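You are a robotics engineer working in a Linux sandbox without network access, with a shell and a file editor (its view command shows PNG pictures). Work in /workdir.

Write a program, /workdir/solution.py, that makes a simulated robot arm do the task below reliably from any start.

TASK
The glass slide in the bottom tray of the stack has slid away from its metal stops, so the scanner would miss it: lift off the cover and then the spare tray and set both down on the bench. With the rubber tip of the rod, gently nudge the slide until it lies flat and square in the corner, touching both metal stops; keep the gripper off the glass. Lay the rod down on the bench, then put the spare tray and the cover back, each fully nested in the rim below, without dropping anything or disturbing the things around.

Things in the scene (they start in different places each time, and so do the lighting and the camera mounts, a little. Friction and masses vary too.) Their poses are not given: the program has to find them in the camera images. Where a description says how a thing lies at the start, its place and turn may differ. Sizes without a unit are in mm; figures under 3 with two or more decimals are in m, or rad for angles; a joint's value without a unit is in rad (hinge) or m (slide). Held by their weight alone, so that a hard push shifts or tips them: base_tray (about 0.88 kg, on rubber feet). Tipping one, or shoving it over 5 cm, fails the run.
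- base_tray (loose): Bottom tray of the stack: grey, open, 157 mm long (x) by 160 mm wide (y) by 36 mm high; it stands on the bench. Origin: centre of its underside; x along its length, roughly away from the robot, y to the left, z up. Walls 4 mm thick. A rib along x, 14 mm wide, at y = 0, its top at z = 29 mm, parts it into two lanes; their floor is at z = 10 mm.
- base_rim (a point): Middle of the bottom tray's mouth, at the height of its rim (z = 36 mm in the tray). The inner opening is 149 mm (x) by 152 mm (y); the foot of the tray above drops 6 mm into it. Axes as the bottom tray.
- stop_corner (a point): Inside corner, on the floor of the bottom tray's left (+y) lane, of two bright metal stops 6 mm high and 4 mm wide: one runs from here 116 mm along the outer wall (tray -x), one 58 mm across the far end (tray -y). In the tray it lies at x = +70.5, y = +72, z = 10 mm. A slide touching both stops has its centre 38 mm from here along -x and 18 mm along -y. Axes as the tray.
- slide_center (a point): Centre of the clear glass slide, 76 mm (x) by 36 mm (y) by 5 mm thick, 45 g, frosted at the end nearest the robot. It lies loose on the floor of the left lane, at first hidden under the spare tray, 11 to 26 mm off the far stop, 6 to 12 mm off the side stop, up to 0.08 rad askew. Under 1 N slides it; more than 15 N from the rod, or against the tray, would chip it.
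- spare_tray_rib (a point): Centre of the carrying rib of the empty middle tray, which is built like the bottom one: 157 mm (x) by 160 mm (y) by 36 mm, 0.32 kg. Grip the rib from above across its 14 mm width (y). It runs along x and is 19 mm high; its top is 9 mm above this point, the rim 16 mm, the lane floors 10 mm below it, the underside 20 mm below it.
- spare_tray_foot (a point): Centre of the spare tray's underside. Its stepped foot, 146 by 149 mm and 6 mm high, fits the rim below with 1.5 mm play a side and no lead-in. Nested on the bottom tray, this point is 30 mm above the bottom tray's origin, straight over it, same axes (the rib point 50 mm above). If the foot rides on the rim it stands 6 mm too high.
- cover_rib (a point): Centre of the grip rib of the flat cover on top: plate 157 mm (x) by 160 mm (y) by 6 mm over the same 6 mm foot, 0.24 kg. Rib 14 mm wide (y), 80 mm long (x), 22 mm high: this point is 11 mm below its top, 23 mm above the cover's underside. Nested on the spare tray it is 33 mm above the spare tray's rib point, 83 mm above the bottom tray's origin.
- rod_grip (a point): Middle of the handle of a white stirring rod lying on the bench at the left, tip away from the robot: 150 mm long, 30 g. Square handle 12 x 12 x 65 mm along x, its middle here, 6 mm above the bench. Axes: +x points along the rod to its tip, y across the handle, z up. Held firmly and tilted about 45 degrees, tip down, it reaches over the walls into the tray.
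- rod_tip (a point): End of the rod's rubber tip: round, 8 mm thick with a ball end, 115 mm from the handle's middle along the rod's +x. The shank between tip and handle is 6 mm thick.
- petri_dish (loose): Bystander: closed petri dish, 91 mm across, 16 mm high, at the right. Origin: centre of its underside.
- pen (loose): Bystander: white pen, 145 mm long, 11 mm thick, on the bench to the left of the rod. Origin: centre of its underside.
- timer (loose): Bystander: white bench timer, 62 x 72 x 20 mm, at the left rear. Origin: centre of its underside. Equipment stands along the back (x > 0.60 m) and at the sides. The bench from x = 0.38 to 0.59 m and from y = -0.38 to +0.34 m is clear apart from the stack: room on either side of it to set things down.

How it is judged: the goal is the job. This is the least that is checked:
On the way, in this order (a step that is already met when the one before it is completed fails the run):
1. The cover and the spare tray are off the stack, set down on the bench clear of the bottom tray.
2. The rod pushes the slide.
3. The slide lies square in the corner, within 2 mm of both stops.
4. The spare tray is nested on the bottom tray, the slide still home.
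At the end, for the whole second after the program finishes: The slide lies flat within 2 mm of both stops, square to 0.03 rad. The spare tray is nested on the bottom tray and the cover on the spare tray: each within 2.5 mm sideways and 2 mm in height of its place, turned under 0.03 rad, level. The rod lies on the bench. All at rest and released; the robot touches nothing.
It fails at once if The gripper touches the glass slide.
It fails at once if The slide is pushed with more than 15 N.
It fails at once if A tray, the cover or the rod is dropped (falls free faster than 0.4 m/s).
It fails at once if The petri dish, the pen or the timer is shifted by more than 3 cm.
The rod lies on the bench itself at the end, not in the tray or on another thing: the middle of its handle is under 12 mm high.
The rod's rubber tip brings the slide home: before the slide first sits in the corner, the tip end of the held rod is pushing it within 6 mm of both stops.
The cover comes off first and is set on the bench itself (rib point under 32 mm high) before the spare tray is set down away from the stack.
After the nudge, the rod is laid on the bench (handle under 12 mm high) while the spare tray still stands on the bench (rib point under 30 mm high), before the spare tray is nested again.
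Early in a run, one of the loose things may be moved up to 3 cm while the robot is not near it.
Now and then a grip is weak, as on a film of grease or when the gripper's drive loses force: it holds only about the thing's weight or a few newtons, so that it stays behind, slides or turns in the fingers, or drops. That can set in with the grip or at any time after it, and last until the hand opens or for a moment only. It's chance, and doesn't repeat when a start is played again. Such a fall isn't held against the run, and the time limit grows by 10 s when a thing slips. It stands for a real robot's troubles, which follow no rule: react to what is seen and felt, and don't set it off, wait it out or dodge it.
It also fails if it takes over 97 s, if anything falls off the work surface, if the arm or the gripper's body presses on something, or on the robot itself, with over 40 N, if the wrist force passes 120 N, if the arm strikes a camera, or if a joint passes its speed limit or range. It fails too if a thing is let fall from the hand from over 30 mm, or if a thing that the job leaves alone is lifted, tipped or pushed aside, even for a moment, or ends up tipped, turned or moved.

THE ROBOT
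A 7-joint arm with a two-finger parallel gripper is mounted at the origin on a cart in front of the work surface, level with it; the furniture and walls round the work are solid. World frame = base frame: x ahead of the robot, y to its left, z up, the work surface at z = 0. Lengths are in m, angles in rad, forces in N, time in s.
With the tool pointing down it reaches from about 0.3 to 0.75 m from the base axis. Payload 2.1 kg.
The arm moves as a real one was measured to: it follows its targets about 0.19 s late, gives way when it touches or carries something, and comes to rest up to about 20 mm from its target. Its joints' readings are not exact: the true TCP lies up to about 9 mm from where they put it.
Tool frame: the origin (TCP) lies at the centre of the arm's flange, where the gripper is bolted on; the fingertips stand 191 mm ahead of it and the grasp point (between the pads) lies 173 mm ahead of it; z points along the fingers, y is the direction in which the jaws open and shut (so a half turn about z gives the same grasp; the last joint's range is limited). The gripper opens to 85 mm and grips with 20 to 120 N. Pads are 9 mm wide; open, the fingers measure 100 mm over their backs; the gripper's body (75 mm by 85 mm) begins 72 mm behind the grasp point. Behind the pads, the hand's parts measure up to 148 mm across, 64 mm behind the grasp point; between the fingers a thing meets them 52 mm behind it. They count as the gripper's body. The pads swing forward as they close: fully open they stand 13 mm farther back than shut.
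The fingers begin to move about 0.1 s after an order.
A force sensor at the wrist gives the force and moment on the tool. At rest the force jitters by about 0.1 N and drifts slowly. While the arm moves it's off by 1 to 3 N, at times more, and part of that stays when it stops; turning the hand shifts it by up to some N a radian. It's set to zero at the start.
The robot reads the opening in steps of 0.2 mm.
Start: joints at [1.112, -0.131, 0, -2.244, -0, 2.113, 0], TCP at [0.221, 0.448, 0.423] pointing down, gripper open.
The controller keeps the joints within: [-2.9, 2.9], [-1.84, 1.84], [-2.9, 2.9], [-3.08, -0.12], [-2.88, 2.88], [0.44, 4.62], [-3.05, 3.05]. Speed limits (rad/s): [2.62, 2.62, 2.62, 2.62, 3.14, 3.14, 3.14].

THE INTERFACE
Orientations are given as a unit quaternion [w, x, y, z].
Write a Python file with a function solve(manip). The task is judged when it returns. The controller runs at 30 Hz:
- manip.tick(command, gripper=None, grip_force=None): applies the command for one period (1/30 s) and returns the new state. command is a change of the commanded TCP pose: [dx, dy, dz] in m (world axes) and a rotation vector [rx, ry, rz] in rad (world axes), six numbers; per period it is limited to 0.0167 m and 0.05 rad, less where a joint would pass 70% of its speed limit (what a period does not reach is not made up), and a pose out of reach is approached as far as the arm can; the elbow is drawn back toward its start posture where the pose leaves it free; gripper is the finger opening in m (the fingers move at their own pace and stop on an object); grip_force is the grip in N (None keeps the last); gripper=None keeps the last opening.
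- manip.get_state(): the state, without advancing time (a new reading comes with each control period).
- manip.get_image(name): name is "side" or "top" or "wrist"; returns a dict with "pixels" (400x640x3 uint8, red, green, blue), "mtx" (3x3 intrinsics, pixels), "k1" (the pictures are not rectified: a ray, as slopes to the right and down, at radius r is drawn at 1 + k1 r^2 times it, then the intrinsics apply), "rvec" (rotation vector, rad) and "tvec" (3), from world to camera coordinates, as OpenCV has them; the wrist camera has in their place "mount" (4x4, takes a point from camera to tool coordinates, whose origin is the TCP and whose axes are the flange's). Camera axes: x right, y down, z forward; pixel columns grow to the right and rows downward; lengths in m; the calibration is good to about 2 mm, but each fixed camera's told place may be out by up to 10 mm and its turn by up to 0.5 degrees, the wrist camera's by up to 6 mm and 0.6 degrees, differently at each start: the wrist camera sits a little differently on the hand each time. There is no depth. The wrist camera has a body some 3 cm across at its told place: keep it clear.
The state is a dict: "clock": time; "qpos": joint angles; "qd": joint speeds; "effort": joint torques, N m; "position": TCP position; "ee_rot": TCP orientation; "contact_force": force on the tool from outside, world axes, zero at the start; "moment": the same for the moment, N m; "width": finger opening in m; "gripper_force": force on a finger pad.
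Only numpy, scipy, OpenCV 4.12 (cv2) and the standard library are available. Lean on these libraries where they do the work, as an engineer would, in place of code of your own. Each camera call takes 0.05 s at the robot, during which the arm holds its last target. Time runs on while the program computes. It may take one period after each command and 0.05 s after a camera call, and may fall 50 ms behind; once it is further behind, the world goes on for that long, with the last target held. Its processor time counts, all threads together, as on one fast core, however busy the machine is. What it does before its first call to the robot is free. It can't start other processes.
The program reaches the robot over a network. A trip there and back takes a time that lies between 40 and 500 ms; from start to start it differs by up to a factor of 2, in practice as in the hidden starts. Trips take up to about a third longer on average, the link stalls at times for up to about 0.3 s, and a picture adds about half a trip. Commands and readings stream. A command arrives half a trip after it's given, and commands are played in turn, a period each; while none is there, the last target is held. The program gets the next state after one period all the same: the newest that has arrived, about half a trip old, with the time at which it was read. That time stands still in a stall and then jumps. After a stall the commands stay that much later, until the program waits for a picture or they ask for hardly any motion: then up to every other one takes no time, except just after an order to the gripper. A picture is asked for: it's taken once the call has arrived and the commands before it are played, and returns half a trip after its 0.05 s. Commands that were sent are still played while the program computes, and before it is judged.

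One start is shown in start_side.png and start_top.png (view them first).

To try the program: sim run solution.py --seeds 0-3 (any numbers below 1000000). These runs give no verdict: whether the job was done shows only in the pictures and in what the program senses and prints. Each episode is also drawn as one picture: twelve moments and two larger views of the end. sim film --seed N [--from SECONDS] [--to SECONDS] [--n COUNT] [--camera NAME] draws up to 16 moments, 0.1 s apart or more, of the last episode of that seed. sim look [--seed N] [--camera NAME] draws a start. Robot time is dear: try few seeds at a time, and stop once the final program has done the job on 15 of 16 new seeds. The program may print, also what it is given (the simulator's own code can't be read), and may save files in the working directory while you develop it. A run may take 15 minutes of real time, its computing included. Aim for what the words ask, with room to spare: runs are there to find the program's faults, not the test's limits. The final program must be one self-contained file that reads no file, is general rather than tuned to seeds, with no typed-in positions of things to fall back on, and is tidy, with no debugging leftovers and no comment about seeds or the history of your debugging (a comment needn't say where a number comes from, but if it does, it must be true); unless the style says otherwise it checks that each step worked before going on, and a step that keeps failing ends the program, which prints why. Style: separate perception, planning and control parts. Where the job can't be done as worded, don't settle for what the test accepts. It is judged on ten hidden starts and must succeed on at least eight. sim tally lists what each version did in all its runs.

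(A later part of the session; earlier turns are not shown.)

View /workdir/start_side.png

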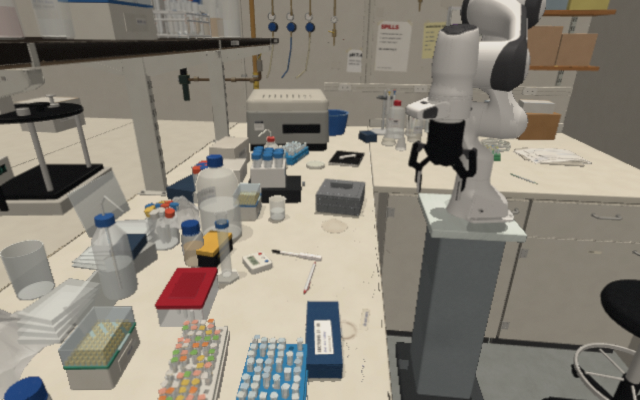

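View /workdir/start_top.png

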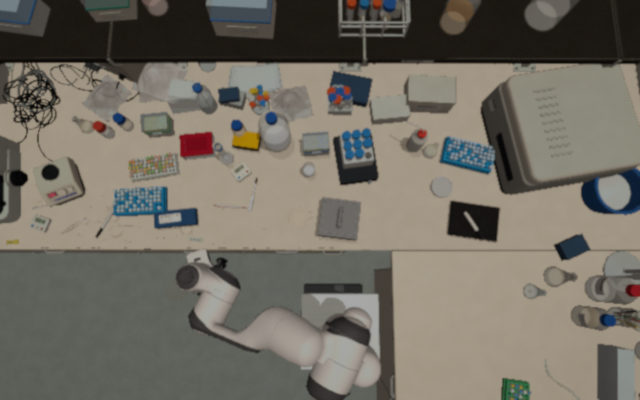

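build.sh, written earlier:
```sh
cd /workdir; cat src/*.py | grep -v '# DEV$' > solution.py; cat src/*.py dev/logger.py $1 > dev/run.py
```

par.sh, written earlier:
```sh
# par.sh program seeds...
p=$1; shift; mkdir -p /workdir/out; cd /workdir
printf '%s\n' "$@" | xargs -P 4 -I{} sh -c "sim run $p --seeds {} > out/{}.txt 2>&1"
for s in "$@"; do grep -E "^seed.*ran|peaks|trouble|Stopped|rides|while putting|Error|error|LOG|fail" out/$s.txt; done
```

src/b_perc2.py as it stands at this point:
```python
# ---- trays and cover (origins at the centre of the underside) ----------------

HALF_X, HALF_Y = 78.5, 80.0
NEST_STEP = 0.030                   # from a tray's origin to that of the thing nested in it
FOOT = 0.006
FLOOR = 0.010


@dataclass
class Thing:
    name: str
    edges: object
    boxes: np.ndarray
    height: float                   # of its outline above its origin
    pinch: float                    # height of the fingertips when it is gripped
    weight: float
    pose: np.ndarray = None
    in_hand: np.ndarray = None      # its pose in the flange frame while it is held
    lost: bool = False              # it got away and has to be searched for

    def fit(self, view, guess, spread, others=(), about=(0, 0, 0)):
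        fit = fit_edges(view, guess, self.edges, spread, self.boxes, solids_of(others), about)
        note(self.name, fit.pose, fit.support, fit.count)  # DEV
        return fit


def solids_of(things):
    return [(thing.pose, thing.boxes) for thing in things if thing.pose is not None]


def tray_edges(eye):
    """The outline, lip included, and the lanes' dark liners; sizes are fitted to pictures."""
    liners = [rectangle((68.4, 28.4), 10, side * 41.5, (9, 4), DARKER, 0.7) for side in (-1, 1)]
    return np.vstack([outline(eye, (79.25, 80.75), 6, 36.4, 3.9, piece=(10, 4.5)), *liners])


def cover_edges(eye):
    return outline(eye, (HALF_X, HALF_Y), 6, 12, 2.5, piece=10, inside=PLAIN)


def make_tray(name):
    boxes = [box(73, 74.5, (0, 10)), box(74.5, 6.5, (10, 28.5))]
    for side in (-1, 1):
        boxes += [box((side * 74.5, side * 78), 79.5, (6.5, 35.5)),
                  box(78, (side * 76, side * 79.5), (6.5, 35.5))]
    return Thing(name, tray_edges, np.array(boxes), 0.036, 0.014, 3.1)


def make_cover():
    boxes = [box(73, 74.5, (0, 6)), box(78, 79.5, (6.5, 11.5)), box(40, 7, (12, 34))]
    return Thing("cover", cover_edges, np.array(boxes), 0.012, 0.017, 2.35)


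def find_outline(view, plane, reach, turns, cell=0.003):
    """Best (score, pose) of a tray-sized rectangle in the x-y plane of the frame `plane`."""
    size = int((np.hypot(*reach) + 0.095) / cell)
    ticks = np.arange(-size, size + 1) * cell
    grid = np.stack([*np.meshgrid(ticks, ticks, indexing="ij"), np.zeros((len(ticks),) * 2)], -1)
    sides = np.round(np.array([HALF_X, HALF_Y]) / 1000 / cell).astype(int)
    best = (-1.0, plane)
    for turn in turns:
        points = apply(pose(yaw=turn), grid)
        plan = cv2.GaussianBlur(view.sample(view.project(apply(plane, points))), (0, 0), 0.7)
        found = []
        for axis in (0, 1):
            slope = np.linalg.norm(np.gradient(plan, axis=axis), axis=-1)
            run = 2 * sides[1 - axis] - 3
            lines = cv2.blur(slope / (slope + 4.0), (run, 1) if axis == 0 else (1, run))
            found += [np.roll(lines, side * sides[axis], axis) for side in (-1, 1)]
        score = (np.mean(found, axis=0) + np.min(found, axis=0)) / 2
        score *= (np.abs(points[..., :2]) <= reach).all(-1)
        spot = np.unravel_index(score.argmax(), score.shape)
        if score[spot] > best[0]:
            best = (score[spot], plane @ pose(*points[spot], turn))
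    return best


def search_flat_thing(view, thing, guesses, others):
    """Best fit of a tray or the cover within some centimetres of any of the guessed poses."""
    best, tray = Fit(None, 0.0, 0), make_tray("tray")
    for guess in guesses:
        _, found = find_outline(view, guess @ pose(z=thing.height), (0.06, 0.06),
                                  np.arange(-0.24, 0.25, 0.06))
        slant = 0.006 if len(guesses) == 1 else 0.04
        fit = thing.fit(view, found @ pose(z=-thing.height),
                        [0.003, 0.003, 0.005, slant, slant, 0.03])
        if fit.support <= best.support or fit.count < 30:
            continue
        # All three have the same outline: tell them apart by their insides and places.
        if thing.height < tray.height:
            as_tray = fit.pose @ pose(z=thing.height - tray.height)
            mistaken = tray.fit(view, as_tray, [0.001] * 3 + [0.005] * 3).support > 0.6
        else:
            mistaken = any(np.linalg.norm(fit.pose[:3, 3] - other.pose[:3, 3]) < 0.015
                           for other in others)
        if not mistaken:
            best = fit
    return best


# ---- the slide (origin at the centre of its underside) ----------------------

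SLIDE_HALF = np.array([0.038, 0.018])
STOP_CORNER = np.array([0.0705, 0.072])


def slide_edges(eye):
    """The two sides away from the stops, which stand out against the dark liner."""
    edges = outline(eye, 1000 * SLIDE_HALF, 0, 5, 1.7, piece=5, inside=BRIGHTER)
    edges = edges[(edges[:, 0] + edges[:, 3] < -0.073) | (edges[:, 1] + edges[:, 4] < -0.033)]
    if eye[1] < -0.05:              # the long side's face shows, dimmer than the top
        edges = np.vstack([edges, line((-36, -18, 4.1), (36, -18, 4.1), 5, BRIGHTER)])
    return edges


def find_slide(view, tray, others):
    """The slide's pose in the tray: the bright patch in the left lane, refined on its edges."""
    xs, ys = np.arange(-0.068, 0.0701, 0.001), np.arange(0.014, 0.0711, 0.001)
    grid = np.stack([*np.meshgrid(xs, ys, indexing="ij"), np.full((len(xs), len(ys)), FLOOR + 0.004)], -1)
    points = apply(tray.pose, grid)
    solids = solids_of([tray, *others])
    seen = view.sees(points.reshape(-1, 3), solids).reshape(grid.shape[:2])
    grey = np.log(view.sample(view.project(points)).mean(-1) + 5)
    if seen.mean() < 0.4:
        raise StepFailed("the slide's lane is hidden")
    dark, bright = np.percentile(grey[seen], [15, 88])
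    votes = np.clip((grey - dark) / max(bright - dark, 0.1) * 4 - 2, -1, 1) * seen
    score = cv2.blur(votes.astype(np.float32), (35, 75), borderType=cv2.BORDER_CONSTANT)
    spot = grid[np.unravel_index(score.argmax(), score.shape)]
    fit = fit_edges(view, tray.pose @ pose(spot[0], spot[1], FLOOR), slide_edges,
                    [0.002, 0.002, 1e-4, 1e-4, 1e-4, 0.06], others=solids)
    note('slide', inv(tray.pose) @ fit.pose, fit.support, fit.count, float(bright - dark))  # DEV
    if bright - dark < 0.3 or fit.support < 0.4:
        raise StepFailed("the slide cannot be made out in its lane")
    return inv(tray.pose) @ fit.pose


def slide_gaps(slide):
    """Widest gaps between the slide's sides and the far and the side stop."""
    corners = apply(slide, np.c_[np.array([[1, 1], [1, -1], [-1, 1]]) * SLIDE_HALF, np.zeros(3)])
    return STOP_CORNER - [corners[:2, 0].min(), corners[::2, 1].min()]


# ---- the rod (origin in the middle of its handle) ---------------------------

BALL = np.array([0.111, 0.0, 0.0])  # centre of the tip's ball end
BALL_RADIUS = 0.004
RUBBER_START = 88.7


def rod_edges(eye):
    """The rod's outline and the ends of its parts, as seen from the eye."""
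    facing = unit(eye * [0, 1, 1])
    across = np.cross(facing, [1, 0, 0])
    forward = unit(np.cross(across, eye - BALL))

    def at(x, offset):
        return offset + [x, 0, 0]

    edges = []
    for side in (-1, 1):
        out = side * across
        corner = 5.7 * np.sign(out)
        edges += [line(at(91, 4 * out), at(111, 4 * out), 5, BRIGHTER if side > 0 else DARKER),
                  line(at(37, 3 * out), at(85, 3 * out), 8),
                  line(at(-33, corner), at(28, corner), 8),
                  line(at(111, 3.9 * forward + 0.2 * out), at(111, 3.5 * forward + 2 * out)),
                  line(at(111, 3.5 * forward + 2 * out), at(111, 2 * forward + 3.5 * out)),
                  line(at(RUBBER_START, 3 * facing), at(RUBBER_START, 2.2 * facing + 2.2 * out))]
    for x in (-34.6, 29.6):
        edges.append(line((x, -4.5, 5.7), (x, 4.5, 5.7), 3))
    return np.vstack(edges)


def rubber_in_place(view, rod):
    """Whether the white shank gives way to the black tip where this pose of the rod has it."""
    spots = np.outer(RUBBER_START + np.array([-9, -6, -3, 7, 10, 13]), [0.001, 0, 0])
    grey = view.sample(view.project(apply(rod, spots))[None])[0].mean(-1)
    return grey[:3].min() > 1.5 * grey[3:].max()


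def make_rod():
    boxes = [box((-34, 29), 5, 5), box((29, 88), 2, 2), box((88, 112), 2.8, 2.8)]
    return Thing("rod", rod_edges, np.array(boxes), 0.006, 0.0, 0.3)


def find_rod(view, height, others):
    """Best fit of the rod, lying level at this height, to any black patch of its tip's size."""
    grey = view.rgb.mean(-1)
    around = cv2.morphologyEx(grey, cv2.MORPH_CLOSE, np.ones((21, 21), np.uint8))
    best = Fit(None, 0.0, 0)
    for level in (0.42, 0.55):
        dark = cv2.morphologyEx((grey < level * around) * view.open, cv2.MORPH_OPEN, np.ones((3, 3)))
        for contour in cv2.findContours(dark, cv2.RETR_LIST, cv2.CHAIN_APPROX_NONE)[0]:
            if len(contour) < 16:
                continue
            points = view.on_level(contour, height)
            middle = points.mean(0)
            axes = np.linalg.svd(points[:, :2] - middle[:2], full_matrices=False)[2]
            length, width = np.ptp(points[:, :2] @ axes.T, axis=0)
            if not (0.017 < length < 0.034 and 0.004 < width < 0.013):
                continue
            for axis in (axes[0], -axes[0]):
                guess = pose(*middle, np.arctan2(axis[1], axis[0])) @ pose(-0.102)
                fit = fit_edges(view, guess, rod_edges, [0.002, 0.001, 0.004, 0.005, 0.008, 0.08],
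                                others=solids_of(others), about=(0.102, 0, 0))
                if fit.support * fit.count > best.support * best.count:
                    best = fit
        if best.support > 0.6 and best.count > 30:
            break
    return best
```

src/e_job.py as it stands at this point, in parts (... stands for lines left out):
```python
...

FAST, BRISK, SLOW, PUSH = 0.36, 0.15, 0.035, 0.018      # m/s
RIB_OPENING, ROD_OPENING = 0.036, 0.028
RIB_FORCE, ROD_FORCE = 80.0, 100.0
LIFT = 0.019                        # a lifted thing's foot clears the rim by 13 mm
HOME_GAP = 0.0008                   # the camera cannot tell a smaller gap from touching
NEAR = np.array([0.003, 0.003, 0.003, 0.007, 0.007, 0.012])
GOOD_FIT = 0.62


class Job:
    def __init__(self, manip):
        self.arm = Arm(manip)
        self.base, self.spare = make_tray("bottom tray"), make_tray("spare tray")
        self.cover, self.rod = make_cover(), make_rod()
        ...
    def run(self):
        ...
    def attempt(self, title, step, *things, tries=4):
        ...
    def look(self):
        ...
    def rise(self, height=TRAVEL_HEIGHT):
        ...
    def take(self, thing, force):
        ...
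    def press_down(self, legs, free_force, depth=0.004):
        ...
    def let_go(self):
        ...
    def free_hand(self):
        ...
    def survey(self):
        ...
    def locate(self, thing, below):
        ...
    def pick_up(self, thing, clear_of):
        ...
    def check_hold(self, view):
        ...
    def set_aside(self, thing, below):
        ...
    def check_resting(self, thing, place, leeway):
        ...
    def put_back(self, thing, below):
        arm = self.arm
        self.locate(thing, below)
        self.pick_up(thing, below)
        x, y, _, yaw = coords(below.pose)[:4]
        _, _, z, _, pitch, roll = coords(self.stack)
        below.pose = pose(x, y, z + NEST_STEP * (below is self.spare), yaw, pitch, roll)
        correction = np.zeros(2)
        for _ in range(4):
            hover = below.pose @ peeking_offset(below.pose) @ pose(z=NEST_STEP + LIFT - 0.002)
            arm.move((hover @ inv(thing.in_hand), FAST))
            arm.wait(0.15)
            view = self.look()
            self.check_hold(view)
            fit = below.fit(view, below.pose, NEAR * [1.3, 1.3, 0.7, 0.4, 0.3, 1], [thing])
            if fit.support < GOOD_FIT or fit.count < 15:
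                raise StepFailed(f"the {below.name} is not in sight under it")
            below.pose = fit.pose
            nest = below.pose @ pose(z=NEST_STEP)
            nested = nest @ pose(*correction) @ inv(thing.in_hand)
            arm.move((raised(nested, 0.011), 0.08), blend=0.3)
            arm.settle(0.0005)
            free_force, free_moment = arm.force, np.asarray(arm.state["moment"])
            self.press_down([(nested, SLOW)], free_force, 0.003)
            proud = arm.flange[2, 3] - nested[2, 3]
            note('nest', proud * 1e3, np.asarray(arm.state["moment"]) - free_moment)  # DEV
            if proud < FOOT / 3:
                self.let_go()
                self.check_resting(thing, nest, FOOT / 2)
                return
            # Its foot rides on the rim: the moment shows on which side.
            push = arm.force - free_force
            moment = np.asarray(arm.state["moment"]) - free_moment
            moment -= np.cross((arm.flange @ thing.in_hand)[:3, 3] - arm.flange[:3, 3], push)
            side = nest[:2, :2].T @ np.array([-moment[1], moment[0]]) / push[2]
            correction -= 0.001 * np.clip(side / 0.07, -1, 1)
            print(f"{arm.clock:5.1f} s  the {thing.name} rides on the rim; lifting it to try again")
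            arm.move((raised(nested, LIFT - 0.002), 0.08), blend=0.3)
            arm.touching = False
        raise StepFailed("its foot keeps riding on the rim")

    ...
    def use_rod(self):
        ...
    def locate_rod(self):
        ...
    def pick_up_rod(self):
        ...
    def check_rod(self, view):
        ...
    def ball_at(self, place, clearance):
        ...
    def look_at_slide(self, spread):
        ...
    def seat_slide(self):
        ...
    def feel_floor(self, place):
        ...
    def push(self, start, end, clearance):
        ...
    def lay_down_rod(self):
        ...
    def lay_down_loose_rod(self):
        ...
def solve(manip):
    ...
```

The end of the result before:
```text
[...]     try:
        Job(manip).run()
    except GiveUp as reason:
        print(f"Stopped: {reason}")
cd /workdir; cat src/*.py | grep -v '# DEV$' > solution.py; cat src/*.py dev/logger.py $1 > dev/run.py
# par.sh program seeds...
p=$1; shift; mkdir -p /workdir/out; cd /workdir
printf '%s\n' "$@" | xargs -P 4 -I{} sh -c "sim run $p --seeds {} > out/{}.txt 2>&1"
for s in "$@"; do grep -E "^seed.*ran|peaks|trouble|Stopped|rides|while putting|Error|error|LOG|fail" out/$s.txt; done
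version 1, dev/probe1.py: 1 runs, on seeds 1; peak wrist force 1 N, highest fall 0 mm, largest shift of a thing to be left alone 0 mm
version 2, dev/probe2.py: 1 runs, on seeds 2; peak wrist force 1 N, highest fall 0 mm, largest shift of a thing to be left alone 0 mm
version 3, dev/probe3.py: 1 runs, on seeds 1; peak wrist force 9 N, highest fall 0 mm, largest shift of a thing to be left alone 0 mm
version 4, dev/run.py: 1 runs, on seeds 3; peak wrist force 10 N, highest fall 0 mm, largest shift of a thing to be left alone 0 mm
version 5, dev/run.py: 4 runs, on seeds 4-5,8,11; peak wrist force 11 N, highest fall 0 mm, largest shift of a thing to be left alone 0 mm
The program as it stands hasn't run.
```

```bash
cd /workdir && cat dev/logger.py dev/lib.py dev/show.py dev/replay.py; cat out/11.txt | cut -c1-220; sim --help | head -40; nproc
```

View /workdir/start_side.png

View /workdir/start_top.png

```text

# ---- development logging ----
import pickle, time, os, traceback
_solve = solve
class _Log:
    def __init__(s, m): s.m=m; s.ticks=[]; s.shots=[]; s.notes=[]; s.arm=None
    def get_state(s): return s.m.get_state()
    def tick(s, c, **k):
        st=s.m.tick(c, **k); a=s.arm
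        s.ticks.append(dict(c=np.array(c),k=k,s=st,ref=a.reference,cmd=a.command,trim=a.trim.copy(),sign=a.slide_sign.copy(),load=a.load)); return st
    def get_image(s, n):
        im=s.m.get_image(n); s.shots.append(dict(im,name=n,state=s.m.get_state(),k=len(s.ticks))); return im
_init=Arm.__init__
def _i(self,m): m.arm=self; _init(self,m)
Arm.__init__=_i
_L=None
def note(*a):
    t=_L.arm.clock;_L.notes.append((t,len(_L.shots)-1,a))
    print('%.1f #%d'%(t,len(_L.shots)-1),*[np.round(coords(x)*1e3,1) if np.shape(x)==(4,4) else np.round(x,3) if isinstance(x,(float,np.ndarray)) else x for x in a])
def solve(m):
    global _L
    np.set_printoptions(precision=2,suppress=True,linewidth=200)
    _L=L=_Log(m)
    try: _solve(L)
    except Exception: print(traceback.format_exc())
    finally:
        fn='/workdir/data/run_%d_%d.pkl'%(time.time()%1e6,int(L.shots[0]['pixels'].sum())%10000);print('LOG',fn)
        pickle.dump(dict(ticks=L.ticks,shots=L.shots,notes=L.notes),open(fn,'wb'))
import sys,pickle,time;sys.path.insert(0,'dev')
from mont import mont
import glob
exec(''.join(open(f).read() for f in sorted(glob.glob('src/*.py'))))
np.set_printoptions(precision=2,suppress=True,linewidth=200)
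def draw(view,items,sc=2,crop=None,gamma=.7):
    im=(255*(view.rgb/255)**gamma).astype(np.uint8);im=cv2.resize(im,None,fx=sc,fy=sc,interpolation=cv2.INTER_CUBIC)
    for it in items:
        frame,edges,col=it[:3];solids=it[3] if len(it)>3 else []
        if callable(edges): edges=edges(apply(inv(frame),view.eye))
        P=apply(frame,edges);ok=view.sees(P.reshape(-1,3),solids).reshape(-1,2).all(1)
        for e in view.project(P[ok]):
            for u in (.25,.75):
                cv2.circle(im,tuple((((e[0]*u+e[1]*(1-u)+.5)*sc-.5)*16).astype(int)),int(16*max(1,sc/3)),col,-1,cv2.LINE_AA,4)
    if crop: im=im[crop[2]*sc:crop[3]*sc,crop[0]*sc:crop[1]*sc]
    return im
def note(*a): pass
def draw(view,items,sc=2,crop=None,gamma=.7):
    im=(255*(view.rgb/255)**gamma).astype(np.uint8);im=cv2.resize(im,None,fx=sc,fy=sc,interpolation=cv2.INTER_CUBIC)
    for it in items:
        frame,edges,col=it[:3];solids=it[3] if len(it)>3 else []
        if callable(edges): edges=edges(apply(inv(frame),view.eye))
        P=apply(frame,edges[:,:6].reshape(-1,2,3));ok=view.sees(P.reshape(-1,3),solids).reshape(-1,2).all(1)
        for e in view.project(P[ok]):
            cv2.circle(im,tuple((((e.mean(0)+.5)*sc-.5)*16).astype(int)),int(16*max(1.2,sc/3)),col,-1,cv2.LINE_AA,4)
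    if crop: im=im[crop[2]*sc:crop[3]*sc,crop[0]*sc:crop[1]*sc]
    return im
def load(fn):
    D=pickle.load(open(fn,'rb'));S=D['shots'];M=calibrate_mount(S[0],S[0]['state']['width'])
    fl=lambda s:displaced(kinematics(s['qpos'])[0],-.04*kinematics(s['qpos'])[1]@s['qd'])
    return D,lambda i:wrist_view(S[i],fl(S[i]['state']),M,S[i]['state']['width'])
exec(open('dev/lib.py').read())
# usage: show.py log scale crop(x0,x1,y0,y1) shots...
D,V=load(glob.glob('data/run_*%s.pkl'%sys.argv[1])[0]);sc=int(sys.argv[2]);crop=eval(sys.argv[3]);out=[]
TH={'cover':make_cover(),'spare tray':make_tray('s'),'bottom tray':make_tray('b'),'rod':make_rod()}
for i in map(int,sys.argv[4:]):
    P={}
    for t,k,a in D['notes']:
        if k==i and isinstance(a[0],str) and (a[0] in TH or a[0]=='slide') and a[1] is not None: P.setdefault(a[0],a[1])
    sol=lambda me:[(p,TH[n].boxes) for n,p in P.items() if n in TH and not(n==me=='rod')]
    items=[(p,TH[n].edges,{'rod':(0,255,0),'cover':(255,255,0),'spare tray':(0,255,255)}.get(n,(255,0,0)),sol(n)) for n,p in P.items() if n in TH]
    if 'slide' in P and 'bottom tray' in P: items.append((P['bottom tray']@P['slide'],slide_edges,(0,0,255),sol('')))
    o=draw(V(i),items,sc,crop).copy();cv2.putText(o,str(i),(5,25),0,.9,(255,0,255),2);out.append(o)
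mont(out,'pics/a.png',max(1,min(len(out),1900//out[0].shape[1])))
exec(open('dev/lib.py').read())
# refit every logged first fit from perturbed guesses; report the spread
rng=np.random.default_rng(0)
TH={'cover':make_cover(),'spare tray':make_tray('s'),'bottom tray':make_tray('b')}
for fn in sys.argv[1:]:
    D,V=load(fn);P={}
    for t,k,a in D['notes']:
        if isinstance(a[0],str) and a[0] in TH and a[2]>.7: P.setdefault(k,{}).setdefault(a[0],a[1])
    for k,d in P.items():
        v=V(k);done=[]
        for n,p in d.items():
            th=TH[n];o=[];sup=[];t=time.time()
            sp=NEAR*[1.3,1.3,.7,.4,.3,1] if done else NEAR*[1,1,1,1,1,1]
            for r in range(6):
                f=th.fit(v,p@displaced(np.eye(4),rng.normal(0,1,6)*sp*[1,1,.7,.3,.3,.7]),sp,done);o.append(coords(inv(p)@f.pose)[:4]*1e3);sup.append(f.support)
            o=np.array(o);th.pose=f.pose;bad=(np.abs(o)>[.6,.6,1.2,5]).any()
            if bad or min(sup)<.78: print(fn[-8:-4],k,n,'peek' if done else '','mean',o.mean(0),'ptp',np.ptp(o,axis=0),'sup %.2f %.2f'%(min(sup),max(sup)),f.count,'t %.3f'%((time.time()-t)/6))
            done.append(th)
seed 11: ran (63.44 s, 0.34 s of it while the program computed)
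  peaks (forces smoothed over 0.04 s; joint_speed as a share of its limit): {'wrist_N': 8.92, 'joint_speed': 0.56}
  printed:
    0.4 #1 top 0.753 [ 412.8  -40.8   72.  -160.     0.     0. ] [450.3 368.7   5.  241.1   2.7  -0.2] 0.822
      0.4 s  done: find the stack
    2.6 #2 cover [ 436.6  -43.3   65.6 -149.8   -0.2   -1.3] 0.887 53
    2.6 #2 tray [ 435.9  -43.4   40.8 -149.5  -10.8    0.9] 0.417 185
    3.7 #2 settle [ 0.41 -0.14  0.81  0.44  1.22 -0.68] [ 0.41 -0.14  0.81  0.44  1.22 -0.68] 0.0 trim [-0.08 -0.25 -0.4   1.33  1.05  0.32]
    4.5 #2 grip 9.815 79.865 [ 0.13 -0.07 -0.57  0.11 -0.49 -0.37]
    5.5 #3 cover [ 435.8  -42.1   85.1 -149.8   -9.     3.9] 0.837 40
    5.5 #3 in hand [   -1.3     0.1   208.2    -1.      8.9 -3141.4] change [-1.63 -0.02 -0.09  1.34 -8.4  -0.01]
    7.5 #3 press [-1.65  0.23 -3.77 -0.94  5.34 -0.57] [ 0.45 -0.35  2.6 ]
    8.1 #4 cover [ 487.4  149.7    5.5 -149.   -16.6    1. ] 0.807 39
    8.1 #4 resting [  2.38   0.01  -0.11   0.88 -16.64   0.97]
      8.1 s  done: set the cover aside
    9.7 #5 spare tray [ 435.5  -44.3   36.1 -150.8  -11.9   -2.7] 0.956 196
    11.1 #5 settle [ 0.69 -0.11  1.66  1.25 -0.21  0.04] [ 0.69 -0.11  1.66  1.25 -0.21  0.04] 0.0 trim [ 0.32  0.03 -1.01  0.38  2.55 -0.1 ]
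    11.6 #5 grip 9.513 81.493 [-0.72 -1.84  0.19 -0.98 -0.03 -0.79]
    12.4 #6 spare tray [ 436.3  -42.2   56.5 -146.5  -14.7   -3.1] 0.885 122
    12.4 #6 in hand [  -1.7   -0.   204.8   -2.4    0.2 3141.3] change [-1.26  1.97 -0.51  3.14 -0.04  0.66]
    14.3 #6 press [-5.54  2.54 -3.83  2.83  5.91  1.35] [0.42 0.43 5.03]
    15.0 #7 spare tray [ 490.2 -252.7    5.9 -148.   -10.1   -8.7] 0.958 139
    15.0 #7 resting [  5.5   -1.88  -0.22   2.76 -10.15  -8.74]
     15.0 s  done: set the spare tray aside
    19.0 #8 rod [425.6 386.5  10.1 249.6  -5.1   1.4] 0.767 48
    19.7 #9 rod [425.8 388.8  11.8 238.8  -0.9   0.4] 0.746 48
    21.1 #9 settle [ 0.51 -0.23  0.12 -1.49 -2.35 -0.37] [ 0.51 -0.23  0.12 -1.49 -2.35 -0.37] 0.0 trim [ 0.55  0.58  0.57  4.52 -5.66 -1.07]
    21.6 #9 grip 5.436 101.604 [-0.08 -0.26 -0.27  0.01  0.59 -0.48]
    22.5 #10 rod [423.6 387.7  63.2 238.6  -5.3  -1.8] 0.83 31
    22.5 #10 in hand [    6.6     0.1   183.7  3140.7  -594.8 -3141. ] change [-1.16  0.32  0.16  1.23 -5.81 -0.07] True
    25.2 #11 rod [  408.8    35.    172.4 -1701.4  1110.5    25. ] 0.717 31
    25.2 #11 in hand [    6.5     0.2   183.7 -3140.4  -589.2  3141. ] change [ 0.1   0.11  0.03 -1.76 -5.55  0.05] True
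    25.2 #11 bottom tray [ 435.3  -43.9    5.5 -149.8  -14.2  -13.8] 0.963 98
    25.2 #11 slide [17.7 44.  10.  46.1 -0.  -0. ] 0.911 34 1.784
    25.2 #11 gaps [15.7  11.81] ball [-36.07  23.86  68.33]
    26.9 #11 settle [-1.81 -0.21  1.99 -0.03 -3.97 -0.24] [ 0.57 -0.63  0.93 -1.9  -0.55  0.48] 0.533 trim [-0.53 -0.13  0.51 -3.73 -7.22 -1.41]
    27.9 #11 floor -0.43 1.447
    29.3 #11 settle [-0.78 -1.18 -2.49 -4.62  4.24 -0.06] [0.66 0.52 0.54 2.18 0.36 0.39] 0.692 trim [ 0.73 -0.15 -0.06 -6.96 -4.6  -1.79]
    30.9 #11 pushed [-0.39  3.23 -0.03  4.39  0.77  1.3 ] [-0.5  -0.91  0.86]
    31.7 #12 rod [  464.2    30.1   118.6 -1697.3  1092.1    27.9] 0.767 31
    31.7 #12 in hand [    6.1     0.3   184.1 -3139.8  -595.4  3140.8] change [ 0.54  0.07 -0.12 -0.46  6.16  0.04] True
    31.7 #12 bottom tray [ 435.   -45.     5.5 -149.4  -14.3   -8.8] 0.894 104
    31.7 #12 slide [16.8 54.  10.   0.6  0.  -0. ] 0.855 30 1.692
    31.7 #12 gaps [15.73 -0.01] ball [19.16 27.37 14.5 ]
    33.4 #12 settle [ 0.47  0.67  0.35  1.38 -1.67  0.34] [ 0.47  0.67  0.35  1.38 -1.67  0.34] 0.0 trim [ 1.14 -0.28  0.03 -4.61 -5.44 -1.09]
    35.3 #12 pushed [ 2.06 -1.18  0.85 -2.41 -6.15 -0.89] [-1.26  0.09  0.68]
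    36.2 #13 rod [  432.1    54.6   119.1 -1693.9  1091.     30.8] 0.67 31
    36.2 #13 in hand [    6.1     0.4   184.3 -3139.1  -596.2  3140.4] change [ 0.09  0.1  -0.12 -0.57  0.81  0.06] True
    36.2 #13 bottom tray [ 435.8  -43.7    5.8 -150.3  -14.6   -9. ] 0.888 98
    36.2 #13 slide [33.7 54.1 10.  -0.3  0.  -0. ] 0.852 34 1.766
    36.2 #13 gaps [-1.24 -0.07] ball [-16.85  45.28  15.5 ]
    39.2 #14 rod [424.9 387.5  30.1 243.3   5.2  -4.2] 0.821 31
    39.2 #14 in hand [    6.7     0.2   183.8 -3140.6  -593.6  3141.2] change [-0.73 -0.13  0.12  1.21 -2.59 -0.06] True
    40.3 #14 press [-1.17  0.26 -3.1   3.8   0.86 -2.49] [-0.6  -0.47  1.34]
     40.7 s  done: nudge the slide home and lay the rod down
    44.6 #15 spare tray [ 489.8 -254.     6.2 -148.6  -12.    -8.6] 0.946 196
    45.9 #15 settle [-1.33  0.71 -1.03  6.09  5.96 -1.11] [-1.33  0.71 -1.03  6.09  5.96 -1.11] 0.0 trim [ 0.72 -0.47  0.08 -3.45 -3.39  0.72]
    46.6 #15 grip 9.664 80.677 [-1.21 -0.01  0.66  1.69  5.42 -0.28]
    47.6 #16 spare tray [ 493.4 -255.1   58.5 -145.5  -16.8  -10.3] 0.932 122
    47.6 #16 in hand [   -0.9    -0.1   204.1    -1.2    -8.4 -3140.9] change [ 0.42  0.26 -0.27  1.48  2.81 -0.16]
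    49.0 #17 spare tray [ 457.7  -45.3   53.3 -149.4  -16.9   -4.8] 0.878 122
    49.0 #17 in hand [   -0.3    -0.1   204.     -1.6    -9.4 -3140.8] change [ 0.58 -0.03  0.08  0.38  0.96  0.12]
    49.0 #17 bottom tray [ 435.4  -43.     5.7 -148.   -12.7   -2.7] 0.973 42
    50.6 #17 settle [0.69 2.32 0.74 3.06 2.18 0.16] [-0.26  0.01 -0.29  0.1  -0.76  0.28] 0.742 trim [ 0.39 -0.3  -1.44  2.05  4.16 -1.2 ]
    51.6 #17 press [-0.76  0.23 -2.96  0.31  2.89  0.25] [-0.65 -0.23  2.15]
    51.6 #17 nest -0.054 [0.03 0.16 0.01]
    52.2 #18 spare tray [ 434.5  -43.    35.6 -147.   -14.9   -3.1] 0.966 139
    52.2 #18 resting [-0.55 -0.16 -0.05  0.94 -2.23 -0.35]
     52.2 s  done: nest the spare tray
    53.9 #19 cover [ 488.7  145.3    4.3 -154.7   -9.7   -5.1] 0.832 62
    55.2 #19 settle [ 0.94  0.68  1.02 -1.64  1.95 -0.6 ] [ 0.94  0.68  1.02 -1.64  1.95 -0.6 ] 0.0 trim [ 0.08 -0.16 -0.74  1.88  2.08 -0.94]
    55.7 #19 grip 9.815 80.319 [-0.11 -0.29 -0.64  0.09  0.39  1.6 ]
    56.9 #20 cover [ 487.6  146.3   86.5 -159.4  -15.7   -4.9] 0.712 36
    56.9 #20 cover [ 487.7  146.3   86.7 -159.6  -21.3   -3.7] 0.718 36
    56.9 #20 cover [ 487.3  146.1   86.5 -157.4   14.    -2. ] 0.687 36
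    56.9 #20 cover [ 487.7  146.3   86.8 -159.3  -26.3   -3.6] 0.712 36
    56.9 #20 cover [ 482.   146.    84.7 -163.2  257.1   -7.2] 0.378 34
    56.9 #20 cover [ 488.   145.5   88.2 -158.3 -250.6   -6. ] 0.339 40
    56.9 #20 in hand [   -1.9    -0.3   207.8     2.5     5.  -3141.2] change [-1.97  0.57  0.32 -4.1  -5.36  0.4 ]
    58.2 #21 cover [ 453.5  -47.6   82.4 -141.4  -11.6   -5.1] 0.933 36
    58.2 #21 in hand [   -3.     -0.2   207.2    -0.      4.8 -3141.4] change [-1.01 -0.04  0.6   2.55  0.17 -0.19]
    58.2 #21 spare tray [ 434.8  -44.1   35.9 -146.5  -12.6   -2.7] 0.95 38
    59.5 #21 settle [ 1.38 -1.11  2.   -3.61 -0.51  2.12] [-0.21 -0.3   0.33 -0.54  0.96 -0.22] 0.483 trim [ 0.42 -0.18  0.69  0.49  1.79 -1.65]
    60.6 #21 press [-0.34  0.23 -2.61  1.24  2.12  1.09] [-0.35  0.28  2.21]
    60.6 #21 nest -0.393 [-0.09  0.11 -0.02]
    61.2 #22 cover [ 435.2  -44.5   65.6 -147.4  -14.    -5.2] 0.797 36
    61.2 #22 resting [ 0.82 -0.37 -0.28 -0.89 -1.41 -2.56]
     61.2 s  done: nest the cover
    LOG /workdir/data/run_221094_533.pkl
seed 11 drawn, picture: /workdir/pics/film_6_11.png
1 run
usage: sim [-h] {run,look,film,tally} ...

positional arguments:
  {run,look,film,tally}

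options:
  -h, --help            show this help message and exit
4
```

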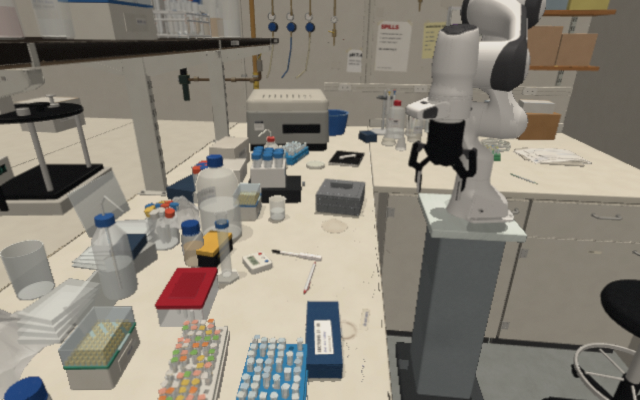

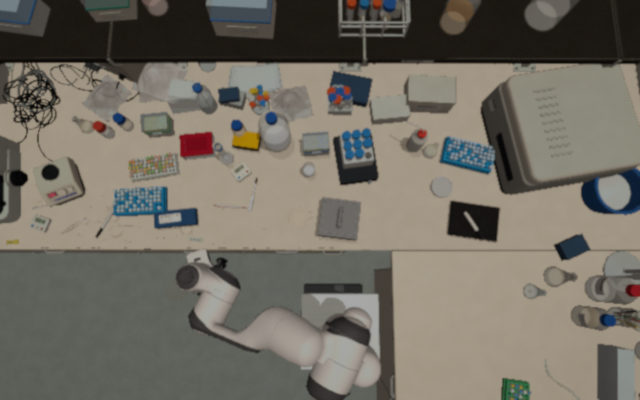

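```bash
cd /workdir && python3 - <<'E'
import re
p='src/b_perc2.py';s=open(p).read()
s=s.replace('''        note(self.name, fit.pose, fit.support, fit.count)  # DEV
        return fit
''','''        note(self.name, fit.pose, fit.support, fit.count)  # DEV
        return fit

    def best_fit(self, view, guesses, spread, enough, others=(), about=(0, 0, 0)):
        """Fit from one guess after another until the support is enough; the best fit."""
        best = Fit(self.pose, 0.0, 0)
        for guess in guesses:
            best = max(best, self.fit(view, guess, spread, others, about), key=lambda fit: fit.support)
            if best.support >= enough:
                break
        return best
''')
open(p,'w').write(s)
p='src/e_job.py';s=open(p).read()
s=s.replace('''            fit = below.fit(view, below.pose, NEAR * [1.3, 1.3, 0.7, 0.4, 0.3, 1], [thing])
''','''            guesses = [below.pose @ pose(*shift) for shift in 0.006 * np.array(COMPASS)]
            fit = below.best_fit(view, guesses, NEAR * [1.3, 1.3, 0.7, 0.4, 0.3, 1], 0.85, [thing])
''')
s=s.replace('''GOOD_FIT = 0.62
''','''COMPASS = [(0, 0), (1, 1), (-1, -1), (1, -1), (-1, 1)]
GOOD_FIT = 0.62
''')
open(p,'w').write(s)
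E
sh dev/build.sh; sh dev/par.sh dev/run.py 12 13 14 15
```

```text
seed 12: ran (62.23 s, 0.81 s of it while the program computed)
  peaks (forces smoothed over 0.04 s; joint_speed as a share of its limit): {'wrist_N': 10.85, 'joint_speed': 0.57}
    LOG /workdir/data/run_221689_3845.pkl
seed 13: ran (65.75 s, 0.51 s of it while the program computed)
  peaks (forces smoothed over 0.04 s; joint_speed as a share of its limit): {'wrist_N': 9.63, 'joint_speed': 0.56}
    LOG /workdir/data/run_221696_17.pkl
seed 14: ran (59.23 s, 0.54 s of it while the program computed)
  peaks (forces smoothed over 0.04 s; joint_speed as a share of its limit): {'wrist_N': 8.7, 'joint_speed': 0.58}
    LOG /workdir/data/run_221672_5250.pkl
seed 15: ran (70.79 s, 0.78 s of it while the program computed)
  peaks (forces smoothed over 0.04 s; joint_speed as a share of its limit): {'wrist_N': 8.2, 'joint_speed': 0.59}
     13.8 s  trouble while trying to set the spare tray aside: it is sliding in the fingers
     13.9 s  while putting it down: it slipped out of the fingers
    LOG /workdir/data/run_221781_9102.pkl
```

```bash
cd /workdir && sed -n 1,50p out/15.txt | cut -c1-200; for s in 12 13 14 15; do echo == $s; grep -E "gaps|nest |resting|floor|top" out/$s.txt | cut -c1-150; done; sim film --seed 15 --from 11.5 --to 16 --n 12 --camera wrist
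```

```text
seed 15: ran (70.79 s, 0.78 s of it while the program computed)
  peaks (forces smoothed over 0.04 s; joint_speed as a share of its limit): {'wrist_N': 8.2, 'joint_speed': 0.59}
  printed:
    0.5 #1 top 0.702 [ 463.7   24.    72.  -160.     0.     0. ] [487.  338.3   5.6 321.9  -1.6  -0.3] 0.647
      0.5 s  done: find the stack
    2.6 #2 cover [ 479.1   15.8   66.7 -145.7  -11.1    1.3] 0.903 53
    2.6 #2 tray [ 480.    15.4   40.9 -145.4  -17.8    2.4] 0.447 249
    4.1 #2 settle [ 0.24  0.2  -0.9   1.08  3.59 -1.54] [ 0.24  0.2  -0.9   1.08  3.59 -1.54] 0.0 trim [-0.05 -0.2  -0.11  1.09  1.58  0.92]
    4.8 #2 grip 9.664 80.416 [-0.54 -0.35 -0.85 -1.04  0.27 -0.83]
    5.7 #3 cover [ 480.5   15.5   87.5 -144.   -20.3    1.1] 0.825 40
    5.7 #3 in hand [  -0.2    0.7  208.6    1.2    6.7 3140.4] change [ 0.17 -0.21 -0.28 -0.42 -6.84 -0.06]
    8.0 #3 press [-0.81 -1.1  -3.68 -3.1   4.3  -2.97] [-0.1  -0.14  1.67]
    9.1 #4 cover [485.  226.    6.3   3.1 -22.4   1. ] 0.967 39
    9.1 #4 resting [  0.03   0.96  -0.47   3.13 -22.39   1.01]
      9.1 s  done: set the cover aside
    10.9 #5 spare tray [ 479.5   13.5   36.3 -147.2  -20.3   -7.5] 0.936 260
    12.4 #5 settle [1.09 0.04 0.66 0.8  1.58 0.22] [1.09 0.04 0.66 0.8  1.58 0.22] 0.0 trim [-0.14 -0.04 -0.07  1.5   1.56 -0.21]
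    13.0 #5 grip 9.362 82.289 [-0.41 -2.48 -1.07 -2.13  1.17 -2.14]
    13.8 #6 spare tray [ 477.6    9.2   61.5 -145.1  -20.7    0. ] 0.45 174
    13.8 #6 spare tray [ 478.7   16.    36.5 -145.3  -23.1   -8.2] 0.959 197
    13.8 #6 in hand [  -5.9    1.1  231.5    1.2   -8.1 3136. ] change [ -5.67   1.59 -25.89   0.87   7.27  -3.25]
     13.8 s  trouble while trying to set the spare tray aside: it is sliding in the fingers
     13.9 s  while putting it down: it slipped out of the fingers
    15.5 #7 spare tray [ 479.9   10.7   35.6 -149.3  -22.6  -11.6] 0.939 260
    15.5 #7 spare tray [ 479.8   10.7   35.7 -149.3  -21.9  -10.3] 0.939 260
    17.2 #7 settle [ 0.54  0.66  1.69  2.88  4.77 -1.21] [ 0.54  0.66  1.69  2.88  4.77 -1.21] 0.0 trim [-0.45 -0.06 -1.12  2.1  -0.78 -0.31]
    17.8 #7 grip 9.664 80.841 [-0.49 -3.38  0.19 -3.39  3.15  0.54]
    18.6 #8 spare tray [ 479.6   14.9   57.3 -145.5  -24.4   -8.2] 0.92 166
    18.6 #8 in hand [  -2.3    0.1  203.8   -3.5   -5.4 3139.2] change [-2.24  3.29  0.53  2.89  2.84  1.37]
    20.5 #8 press [-3.81  0.84 -3.94  2.07  8.76 -0.71] [0.55 0.48 3.33]
    21.1 #9 spare tray [ 489.  -186.2    6.  -142.7  -20.2  -13.9] 0.964 183
    21.1 #9 resting [  4.16  -0.61  -0.25   4.56 -20.17 -13.94]
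     21.1 s  done: set the spare tray aside
    24.8 #10 rod [482.3 349.   15.  333.1  -1.    0.4] 0.877 36
    25.8 #11 rod [480.7 348.   10.7 333.5  -2.4   0.8] 0.885 48
    27.4 #11 settle [ 1.67  0.26  1.11 -0.24 -1.66  3.19] [ 0.99  0.07  0.47 -2.47 -0.85  5.28] 0.133 trim [ 0.72  0.51  0.05  5.02 -6.16 -2.07]
    27.9 #11 grip 5.285 101.104 [-0.71 -0.74 -1.68 -3.52  1.23  0.2 ]
    28.9 #12 rod [479.8 349.3  61.6 332.8  -6.3   1.5] 0.887 31
    28.9 #12 in hand [   6.2   -0.6  185.9 3138.7 -596.3 3140.3] change [ 1.22 -0.16  0.01  2.18 -6.05  0.04] True
    31.7 #13 rod [  453.1    89.1   170.  -1696.8  1111.     31.7] 0.658 32
    31.7 #13 in hand [    5.5    -0.2   186.3 -3141.5  -598.2  3138.7] change [ 0.75  0.42  0.04 -2.48  1.94  0.04] True
    31.7 #13 bottom tray [ 479.    14.1    6.2 -152.4  -19.8   -4.3] 0.901 129
    31.7 #13 slide [15.1 48.1 10.  70.9 -0.   0. ] 0.787 31 1.232
    31.7 #13 gaps [18.73  8.59] ball [-34.35  20.7   65.09]
    33.5 #13 settle [-2.57 -2.12  2.34  0.97 -0.34 -2.81] [-0.13 -0.93  1.07 -1.67 -0.64  0.71] 0.45 trim [-0.24 -0.3   0.55 -3.67 -6.77  0.5 ]
    35.0 #13 floor -2.803 1.752
    35.6 #13 settle [-0.06 -0.3   0.18 -1.24  1.91 -0.86] [-0.06 -0.3   0.18 -1.24  1.91 -0.86] 0.0 trim [-0.08 -0.37  0.58 -4.79 -5.94  0.36]
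    37.1 #13 pushed [ 0.06  2.52 -0.48  2.62  2.39 -1.04] [-0.27 -1.08  0.34]
    38.0 #14 rod [  505.     87.7   118.1 -1694.9  1097.2    33.9] 0.669 32
    38.0 #14 in hand [    5.4     0.1   186.2 -3137.5  -598.5  3136.4] change [ 0.01  0.35  0.1  -3.3   0.32 -0.05] True
== 12
    0.4 #1 top 0.837 [425.  16.  72.   0.   0.   0.] [  334.    330.3     6.3 -1555.4    -0.2    -0. ] 0.466
    8.2 #4 resting [  3.72  -0.18  -0.56   0.79 -13.99   1.99]
    15.2 #7 resting [  4.15  -1.03  -0.32   1.49  -8.91 -16.15]
    24.9 #11 gaps [18.09  9.43] ball [-36.32  22.5   69.1 ]
    27.6 #11 floor -0.643 1.184
    30.9 #12 gaps [17.58 -0.01] ball [14.23 26.1  16.24]
    35.5 #13 gaps [-0.45  0.15] ball [-17.    46.65  15.21]
    50.7 #17 nest -0.083 [-0.03  0.15 -0.01]
    51.5 #18 resting [ 0.13  0.08 -0.01  0.94 -1.55  1.05]
     51.5 s  done: nest the spare tray
    59.4 #21 nest -0.58 [ 0.04  0.04 -0.  ]
    60.0 #22 resting [-0.9   0.15 -0.12 -0.34 -1.88  1.94]
     60.0 s  done: nest the cover
== 13
    0.4 #1 top 0.738 [446.  -54.7  72.  160.    0.    0. ] [479.9 384.9   4.7 286.2   0.5  -0.1] 0.757
    8.3 #4 resting [ 4.16 -0.3  -0.88  3.1  -5.71  0.29]
    16.1 #7 resting [  3.36  -1.09  -0.64   7.89  -1.67 -11.24]
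    26.9 #11 gaps [18.55  9.03] ball [-33.06  22.32  66.57]
    30.0 #11 floor 0.161 2.122
    33.8 #12 gaps [18.24  0.1 ] ball [17.15 26.22 16.1 ]
    38.4 #13 gaps [-0.34  0.02] ball [-16.91  47.31  15.77]
    54.1 #17 nest -0.46 [-0.02  0.11  0.01]
    54.7 #18 resting [ 0.43 -0.5  -0.08  0.91 -1.14 -2.19]
     54.7 s  done: nest the spare tray
    62.9 #21 nest -0.585 [ 0.03  0.13 -0.  ]
    63.6 #22 resting [-1.25 -0.15 -0.56 -0.88  1.38 -0.  ]
     63.6 s  done: nest the cover
== 14
    0.3 #1 top 0.745 [456.9 -70.4  72.   80.    0.    0. ] [516.3 398.1   4.8 -15.3   3.1  -1.2] 0.734
    7.8 #4 resting [ 3.72  0.33 -0.93  1.25 -9.6  -0.78]
    14.5 #7 resting [  3.    -2.05  -0.76   3.81  -2.3  -15.97]
    23.1 #10 gaps [16.06  7.77] ball [-29.54  22.23  66.52]
    26.0 #10 floor -0.31 1.488
    28.8 #11 gaps [15.9  0.2] ball [15.59 25.5  17.3 ]
    33.2 #12 gaps [-0.28  0.14] ball [-16.63  47.31  15.84]
    47.8 #16 nest -0.186 [ 0.04  0.15 -0.  ]
    48.4 #17 resting [-0.2  -0.28  0.2   1.37 -2.57 -1.03]
     48.4 s  done: nest the spare tray
    56.3 #20 nest -0.382 [0.07 0.12 0.  ]
    57.1 #21 resting [-1.11  0.24 -0.33  1.03 -1.75 -2.51]
     57.1 s  done: nest the cover
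== 15
    0.5 #1 top 0.702 [ 463.7   24.    72.  -160.     0.     0. ] [487.  338.3   5.6 321.9  -1.6  -0.3] 0.647
    9.1 #4 resting [  0.03   0.96  -0.47   3.13 -22.39   1.01]
    21.1 #9 resting [  4.16  -0.61  -0.25   4.56 -20.17 -13.94]
    31.7 #13 gaps [18.73  8.59] ball [-34.35  20.7   65.09]
    35.0 #13 floor -2.803 1.752
    38.0 #14 gaps [17.56  0.14] ball [16.65 26.62 13.58]
    43.0 #15 gaps [-0.38  0.04] ball [-16.42  44.77  13.08]
    58.9 #19 nest 0.061 [-0.04  0.11  0.01]
    59.6 #20 resting [ 0.5  -0.06  0.09  1.04  0.45 -2.86]
     59.6 s  done: nest the spare tray
    67.9 #23 nest 0.132 [-0.01  0.16  0.01]
    68.6 #24 resting [ 0.89 -0.3   0.09 -2.19 -0.62  0.35]
     68.6 s  done: nest the cover
picture: /workdir/pics/part_0_15.png
```

View /workdir/pics/part_0_15.png

```bash
cd /workdir && python3 - <<'E'
import pickle,numpy as np
np.set_printoptions(precision=2,suppress=True,linewidth=200)
D=pickle.load(open('data/run_221781_9102.pkl','rb'))
for t in D['ticks']:
    s=t['s']
    if 12.4<s['clock']<14.4: print('%.2f'%s['clock'],'w %.1f'%(s['width']*1e3),'gf %.1f'%s['gripper_force'],np.array(s['contact_force']),np.array(s['moment']),'z %.1f'%(s['position'][2]*1e3-190.5),t['k'])
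E
```

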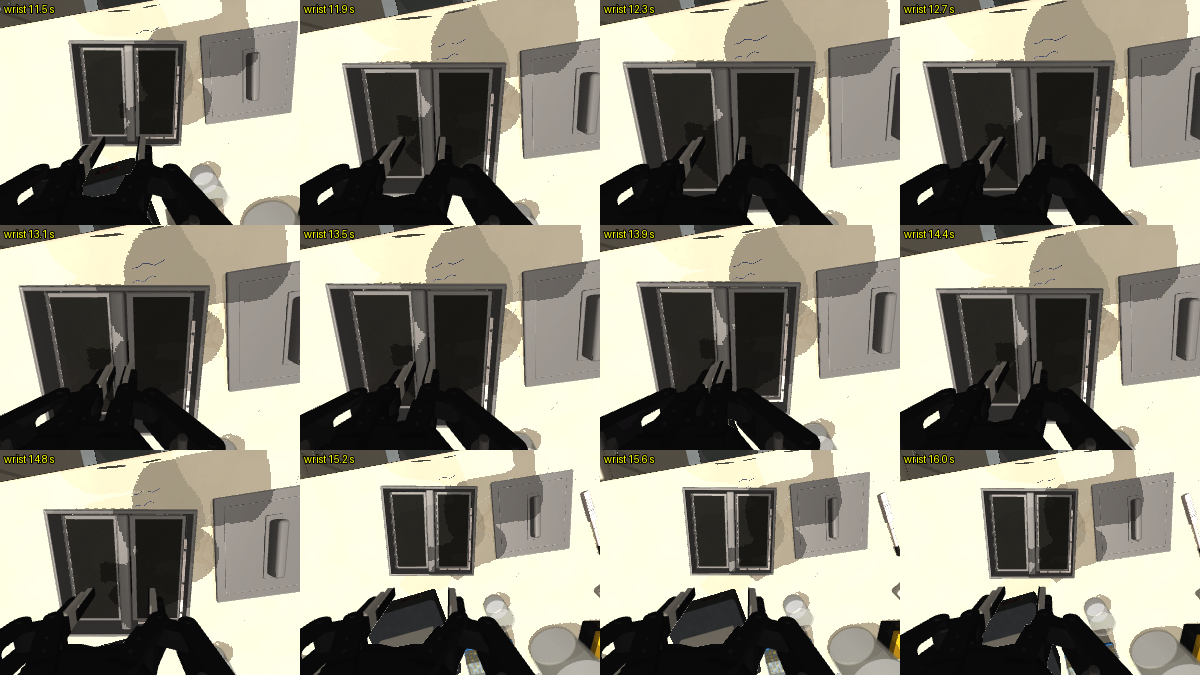

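```text
12.43 w 35.9 gf 0.0 [ 1.41 -1.9   0.75] [ 0.1  -0.02 -0.07] z 49.5 {}
12.47 w 35.9 gf 0.0 [ 1.16 -2.16  0.25] [ 0.1   0.03 -0.06] z 49.5 {'gripper': 0.0, 'grip_force': 80.0}
12.50 w 35.9 gf 0.0 [ 1.32 -1.96  0.56] [ 0.11 -0.   -0.06] z 49.5 {}
12.53 w 35.9 gf 0.0 [ 1.09 -2.24  0.32] [ 0.11  0.03 -0.07] z 49.5 {}
12.57 w 35.9 gf 0.0 [ 1.2  -2.17  0.62] [ 0.11  0.01 -0.07] z 49.5 {}
12.61 w 35.9 gf 0.0 [ 0.92 -2.06  0.18] [ 0.12  0.02 -0.07] z 49.6 {}
12.63 w 35.9 gf 0.0 [ 0.92 -2.24  0.44] [ 0.11  0.03 -0.06] z 49.7 {}
12.67 w 35.9 gf 0.0 [ 1.24 -1.94  0.23] [ 0.12  0.02 -0.07] z 49.8 {}
12.70 w 35.9 gf 0.0 [ 1.2  -2.07  0.19] [ 0.11  0.02 -0.08] z 50.0 {}
12.72 w 34.6 gf 0.0 [ 1.57 -2.13  0.31] [ 0.1   0.   -0.07] z 50.1 {}
12.76 w 30.0 gf 0.0 [ 1.35 -2.14  0.11] [ 0.11  0.01 -0.08] z 50.3 {}
12.80 w 23.9 gf 0.0 [ 1.2  -2.    0.15] [ 0.11  0.02 -0.07] z 50.4 {}
12.83 w 18.9 gf 4.9 [1.31 5.31 1.85] [ 2.65 -0.01 -0.02] z 50.6 {}
12.87 w 13.9 gf 2.8 [ 2.28  3.06 -1.06] [ 1.63 -0.17 -0.04] z 50.8 {}
12.90 w 10.0 gf 70.3 [ 1.8  -1.96 -1.49] [ 0.09 -0.08 -0.07] z 51.2 {}
12.93 w 9.4 gf 82.0 [ 1.9  -1.9  -1.53] [ 0.05 -0.05 -0.05] z 51.3 {}
12.96 w 9.4 gf 82.2 [ 1.73 -1.8  -1.45] [ 0.14 -0.09 -0.07] z 51.3 {}
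13.00 w 9.4 gf 82.3 [ 1.39 -1.67 -0.08] [ 0.23 -0.01 -0.06] z 51.3 {}
13.04 w 9.4 gf 82.3 [ 0.91 -1.58  0.58] [ 0.3   0.02 -0.06] z 51.2 {}
13.06 w 9.4 gf 82.5 [ 0.88 -1.43  1.61] [ 0.35  0.05 -0.06] z 51.2 {}
13.10 w 9.4 gf 82.3 [ 1.18 -1.44  1.29] [ 0.36  0.02 -0.06] z 51.3 {}
13.13 w 11.6 gf 43.0 [ 1.24 -1.74 -0.97] [ 0.17 -0.03 -0.07] z 51.2 {}
13.16 w 12.8 gf 20.8 [ 1.22 -0.21  2.32] [ 0.66  0.06 -0.06] z 51.1 {}
13.19 w 12.8 gf 19.9 [ 1.01 -0.9   1.43] [ 0.51  0.03 -0.06] z 51.1 {}
13.22 w 13.1 gf 15.2 [ 1.78 -0.75  1.1 ] [ 0.51 -0.12 -0.06] z 51.1 {}
13.27 w 13.1 gf 15.2 [ 1.43 -1.32  0.95] [ 0.39 -0.08 -0.07] z 51.1 {}
13.29 w 13.1 gf 15.1 [ 1.53 -2.52 -0.16] [-0.03 -0.1  -0.07] z 51.1 {}
13.34 w 13.1 gf 15.0 [ 0.87 -2.97 -1.24] [ 0.    0.1  -0.07] z 51.3 {}
13.37 w 13.1 gf 14.8 [ 0.63 -2.61 -1.57] [-0.02  0.08 -0.07] z 51.7 {}
13.40 w 13.1 gf 14.4 [ 0.51 -2.47 -2.18] [-0.01  0.08 -0.06] z 52.6 {}
13.43 w 13.1 gf 13.7 [ 1.05 -2.9  -1.79] [ 0.    0.08 -0.07] z 54.2 {}
13.47 w 13.1 gf 12.5 [ 0.61 -2.69 -2.3 ] [-0.01  0.08 -0.06] z 56.4 {}
13.47 w 13.1 gf 12.1 [ 0.99 -2.85 -2.12] [-0.01  0.08 -0.07] z 57.1 {}
13.53 w 13.1 gf 8.4 [ 0.53 -2.28 -2.22] [-0.03  0.06 -0.07] z 61.9 {}
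13.55 w 12.7 gf 4.8 [ 0.26 -3.37 -1.59] [-0.08  0.06 -0.07] z 64.6 {}
13.93 w 0.0 gf 0.0 [ 1.02 -2.02  0.11] [ 0.1   0.04 -0.07] z 77.5 {}
13.96 w 0.0 gf 0.0 [ 1.09 -2.13 -0.05] [ 0.09  0.05 -0.07] z 77.5 {'gripper': 0.028, 'grip_force': None}
14.00 w 0.0 gf 0.0 [ 0.94 -2.18  0.23] [ 0.1   0.05 -0.07] z 77.5 {}
14.03 w 0.0 gf 0.0 [ 1.07 -2.34 -0.12] [ 0.09  0.06 -0.08] z 77.4 {}
14.07 w 0.0 gf 0.0 [ 0.97 -2.17 -0.09] [ 0.11  0.04 -0.08] z 77.5 {}
14.11 w 0.0 gf 0.0 [ 1.11 -2.18  0.03] [ 0.1   0.04 -0.06] z 77.4 {}
14.13 w 0.0 gf 0.0 [ 1.25 -1.97  0.  ] [ 0.1   0.03 -0.07] z 77.5 {}
14.16 w 0.0 gf 0.0 [ 1.84 -2.11  0.52] [ 0.11 -0.01 -0.07] z 77.4 {}
14.21 w 5.9 gf 0.0 [ 1.22 -2.63  0.8 ] [ 0.1   0.01 -0.08] z 76.5 {}
14.23 w 9.7 gf 0.0 [ 1.37 -2.41  0.81] [ 0.1   0.02 -0.08] z 75.7 {}
14.27 w 14.6 gf 0.0 [ 1.13 -1.94  0.52] [ 0.1   0.03 -0.07] z 74.7 {}
14.30 w 19.6 gf 0.0 [ 1.54 -2.42  0.01] [ 0.11  0.04 -0.08] z 73.6 {}
14.33 w 24.6 gf 0.0 [ 1.88 -2.18  0.15] [ 0.1   0.04 -0.08] z 72.6 {}
14.36 w 27.3 gf 0.0 [ 1.85 -1.99  0.18] [ 0.1   0.04 -0.08] z 72.0 {'gripper': 0.055999999999999994, 'grip_force': None}
14.38 w 27.9 gf 0.0 [ 1.62 -1.94  0.14] [ 0.1   0.04 -0.08] z 71.4 {}
```

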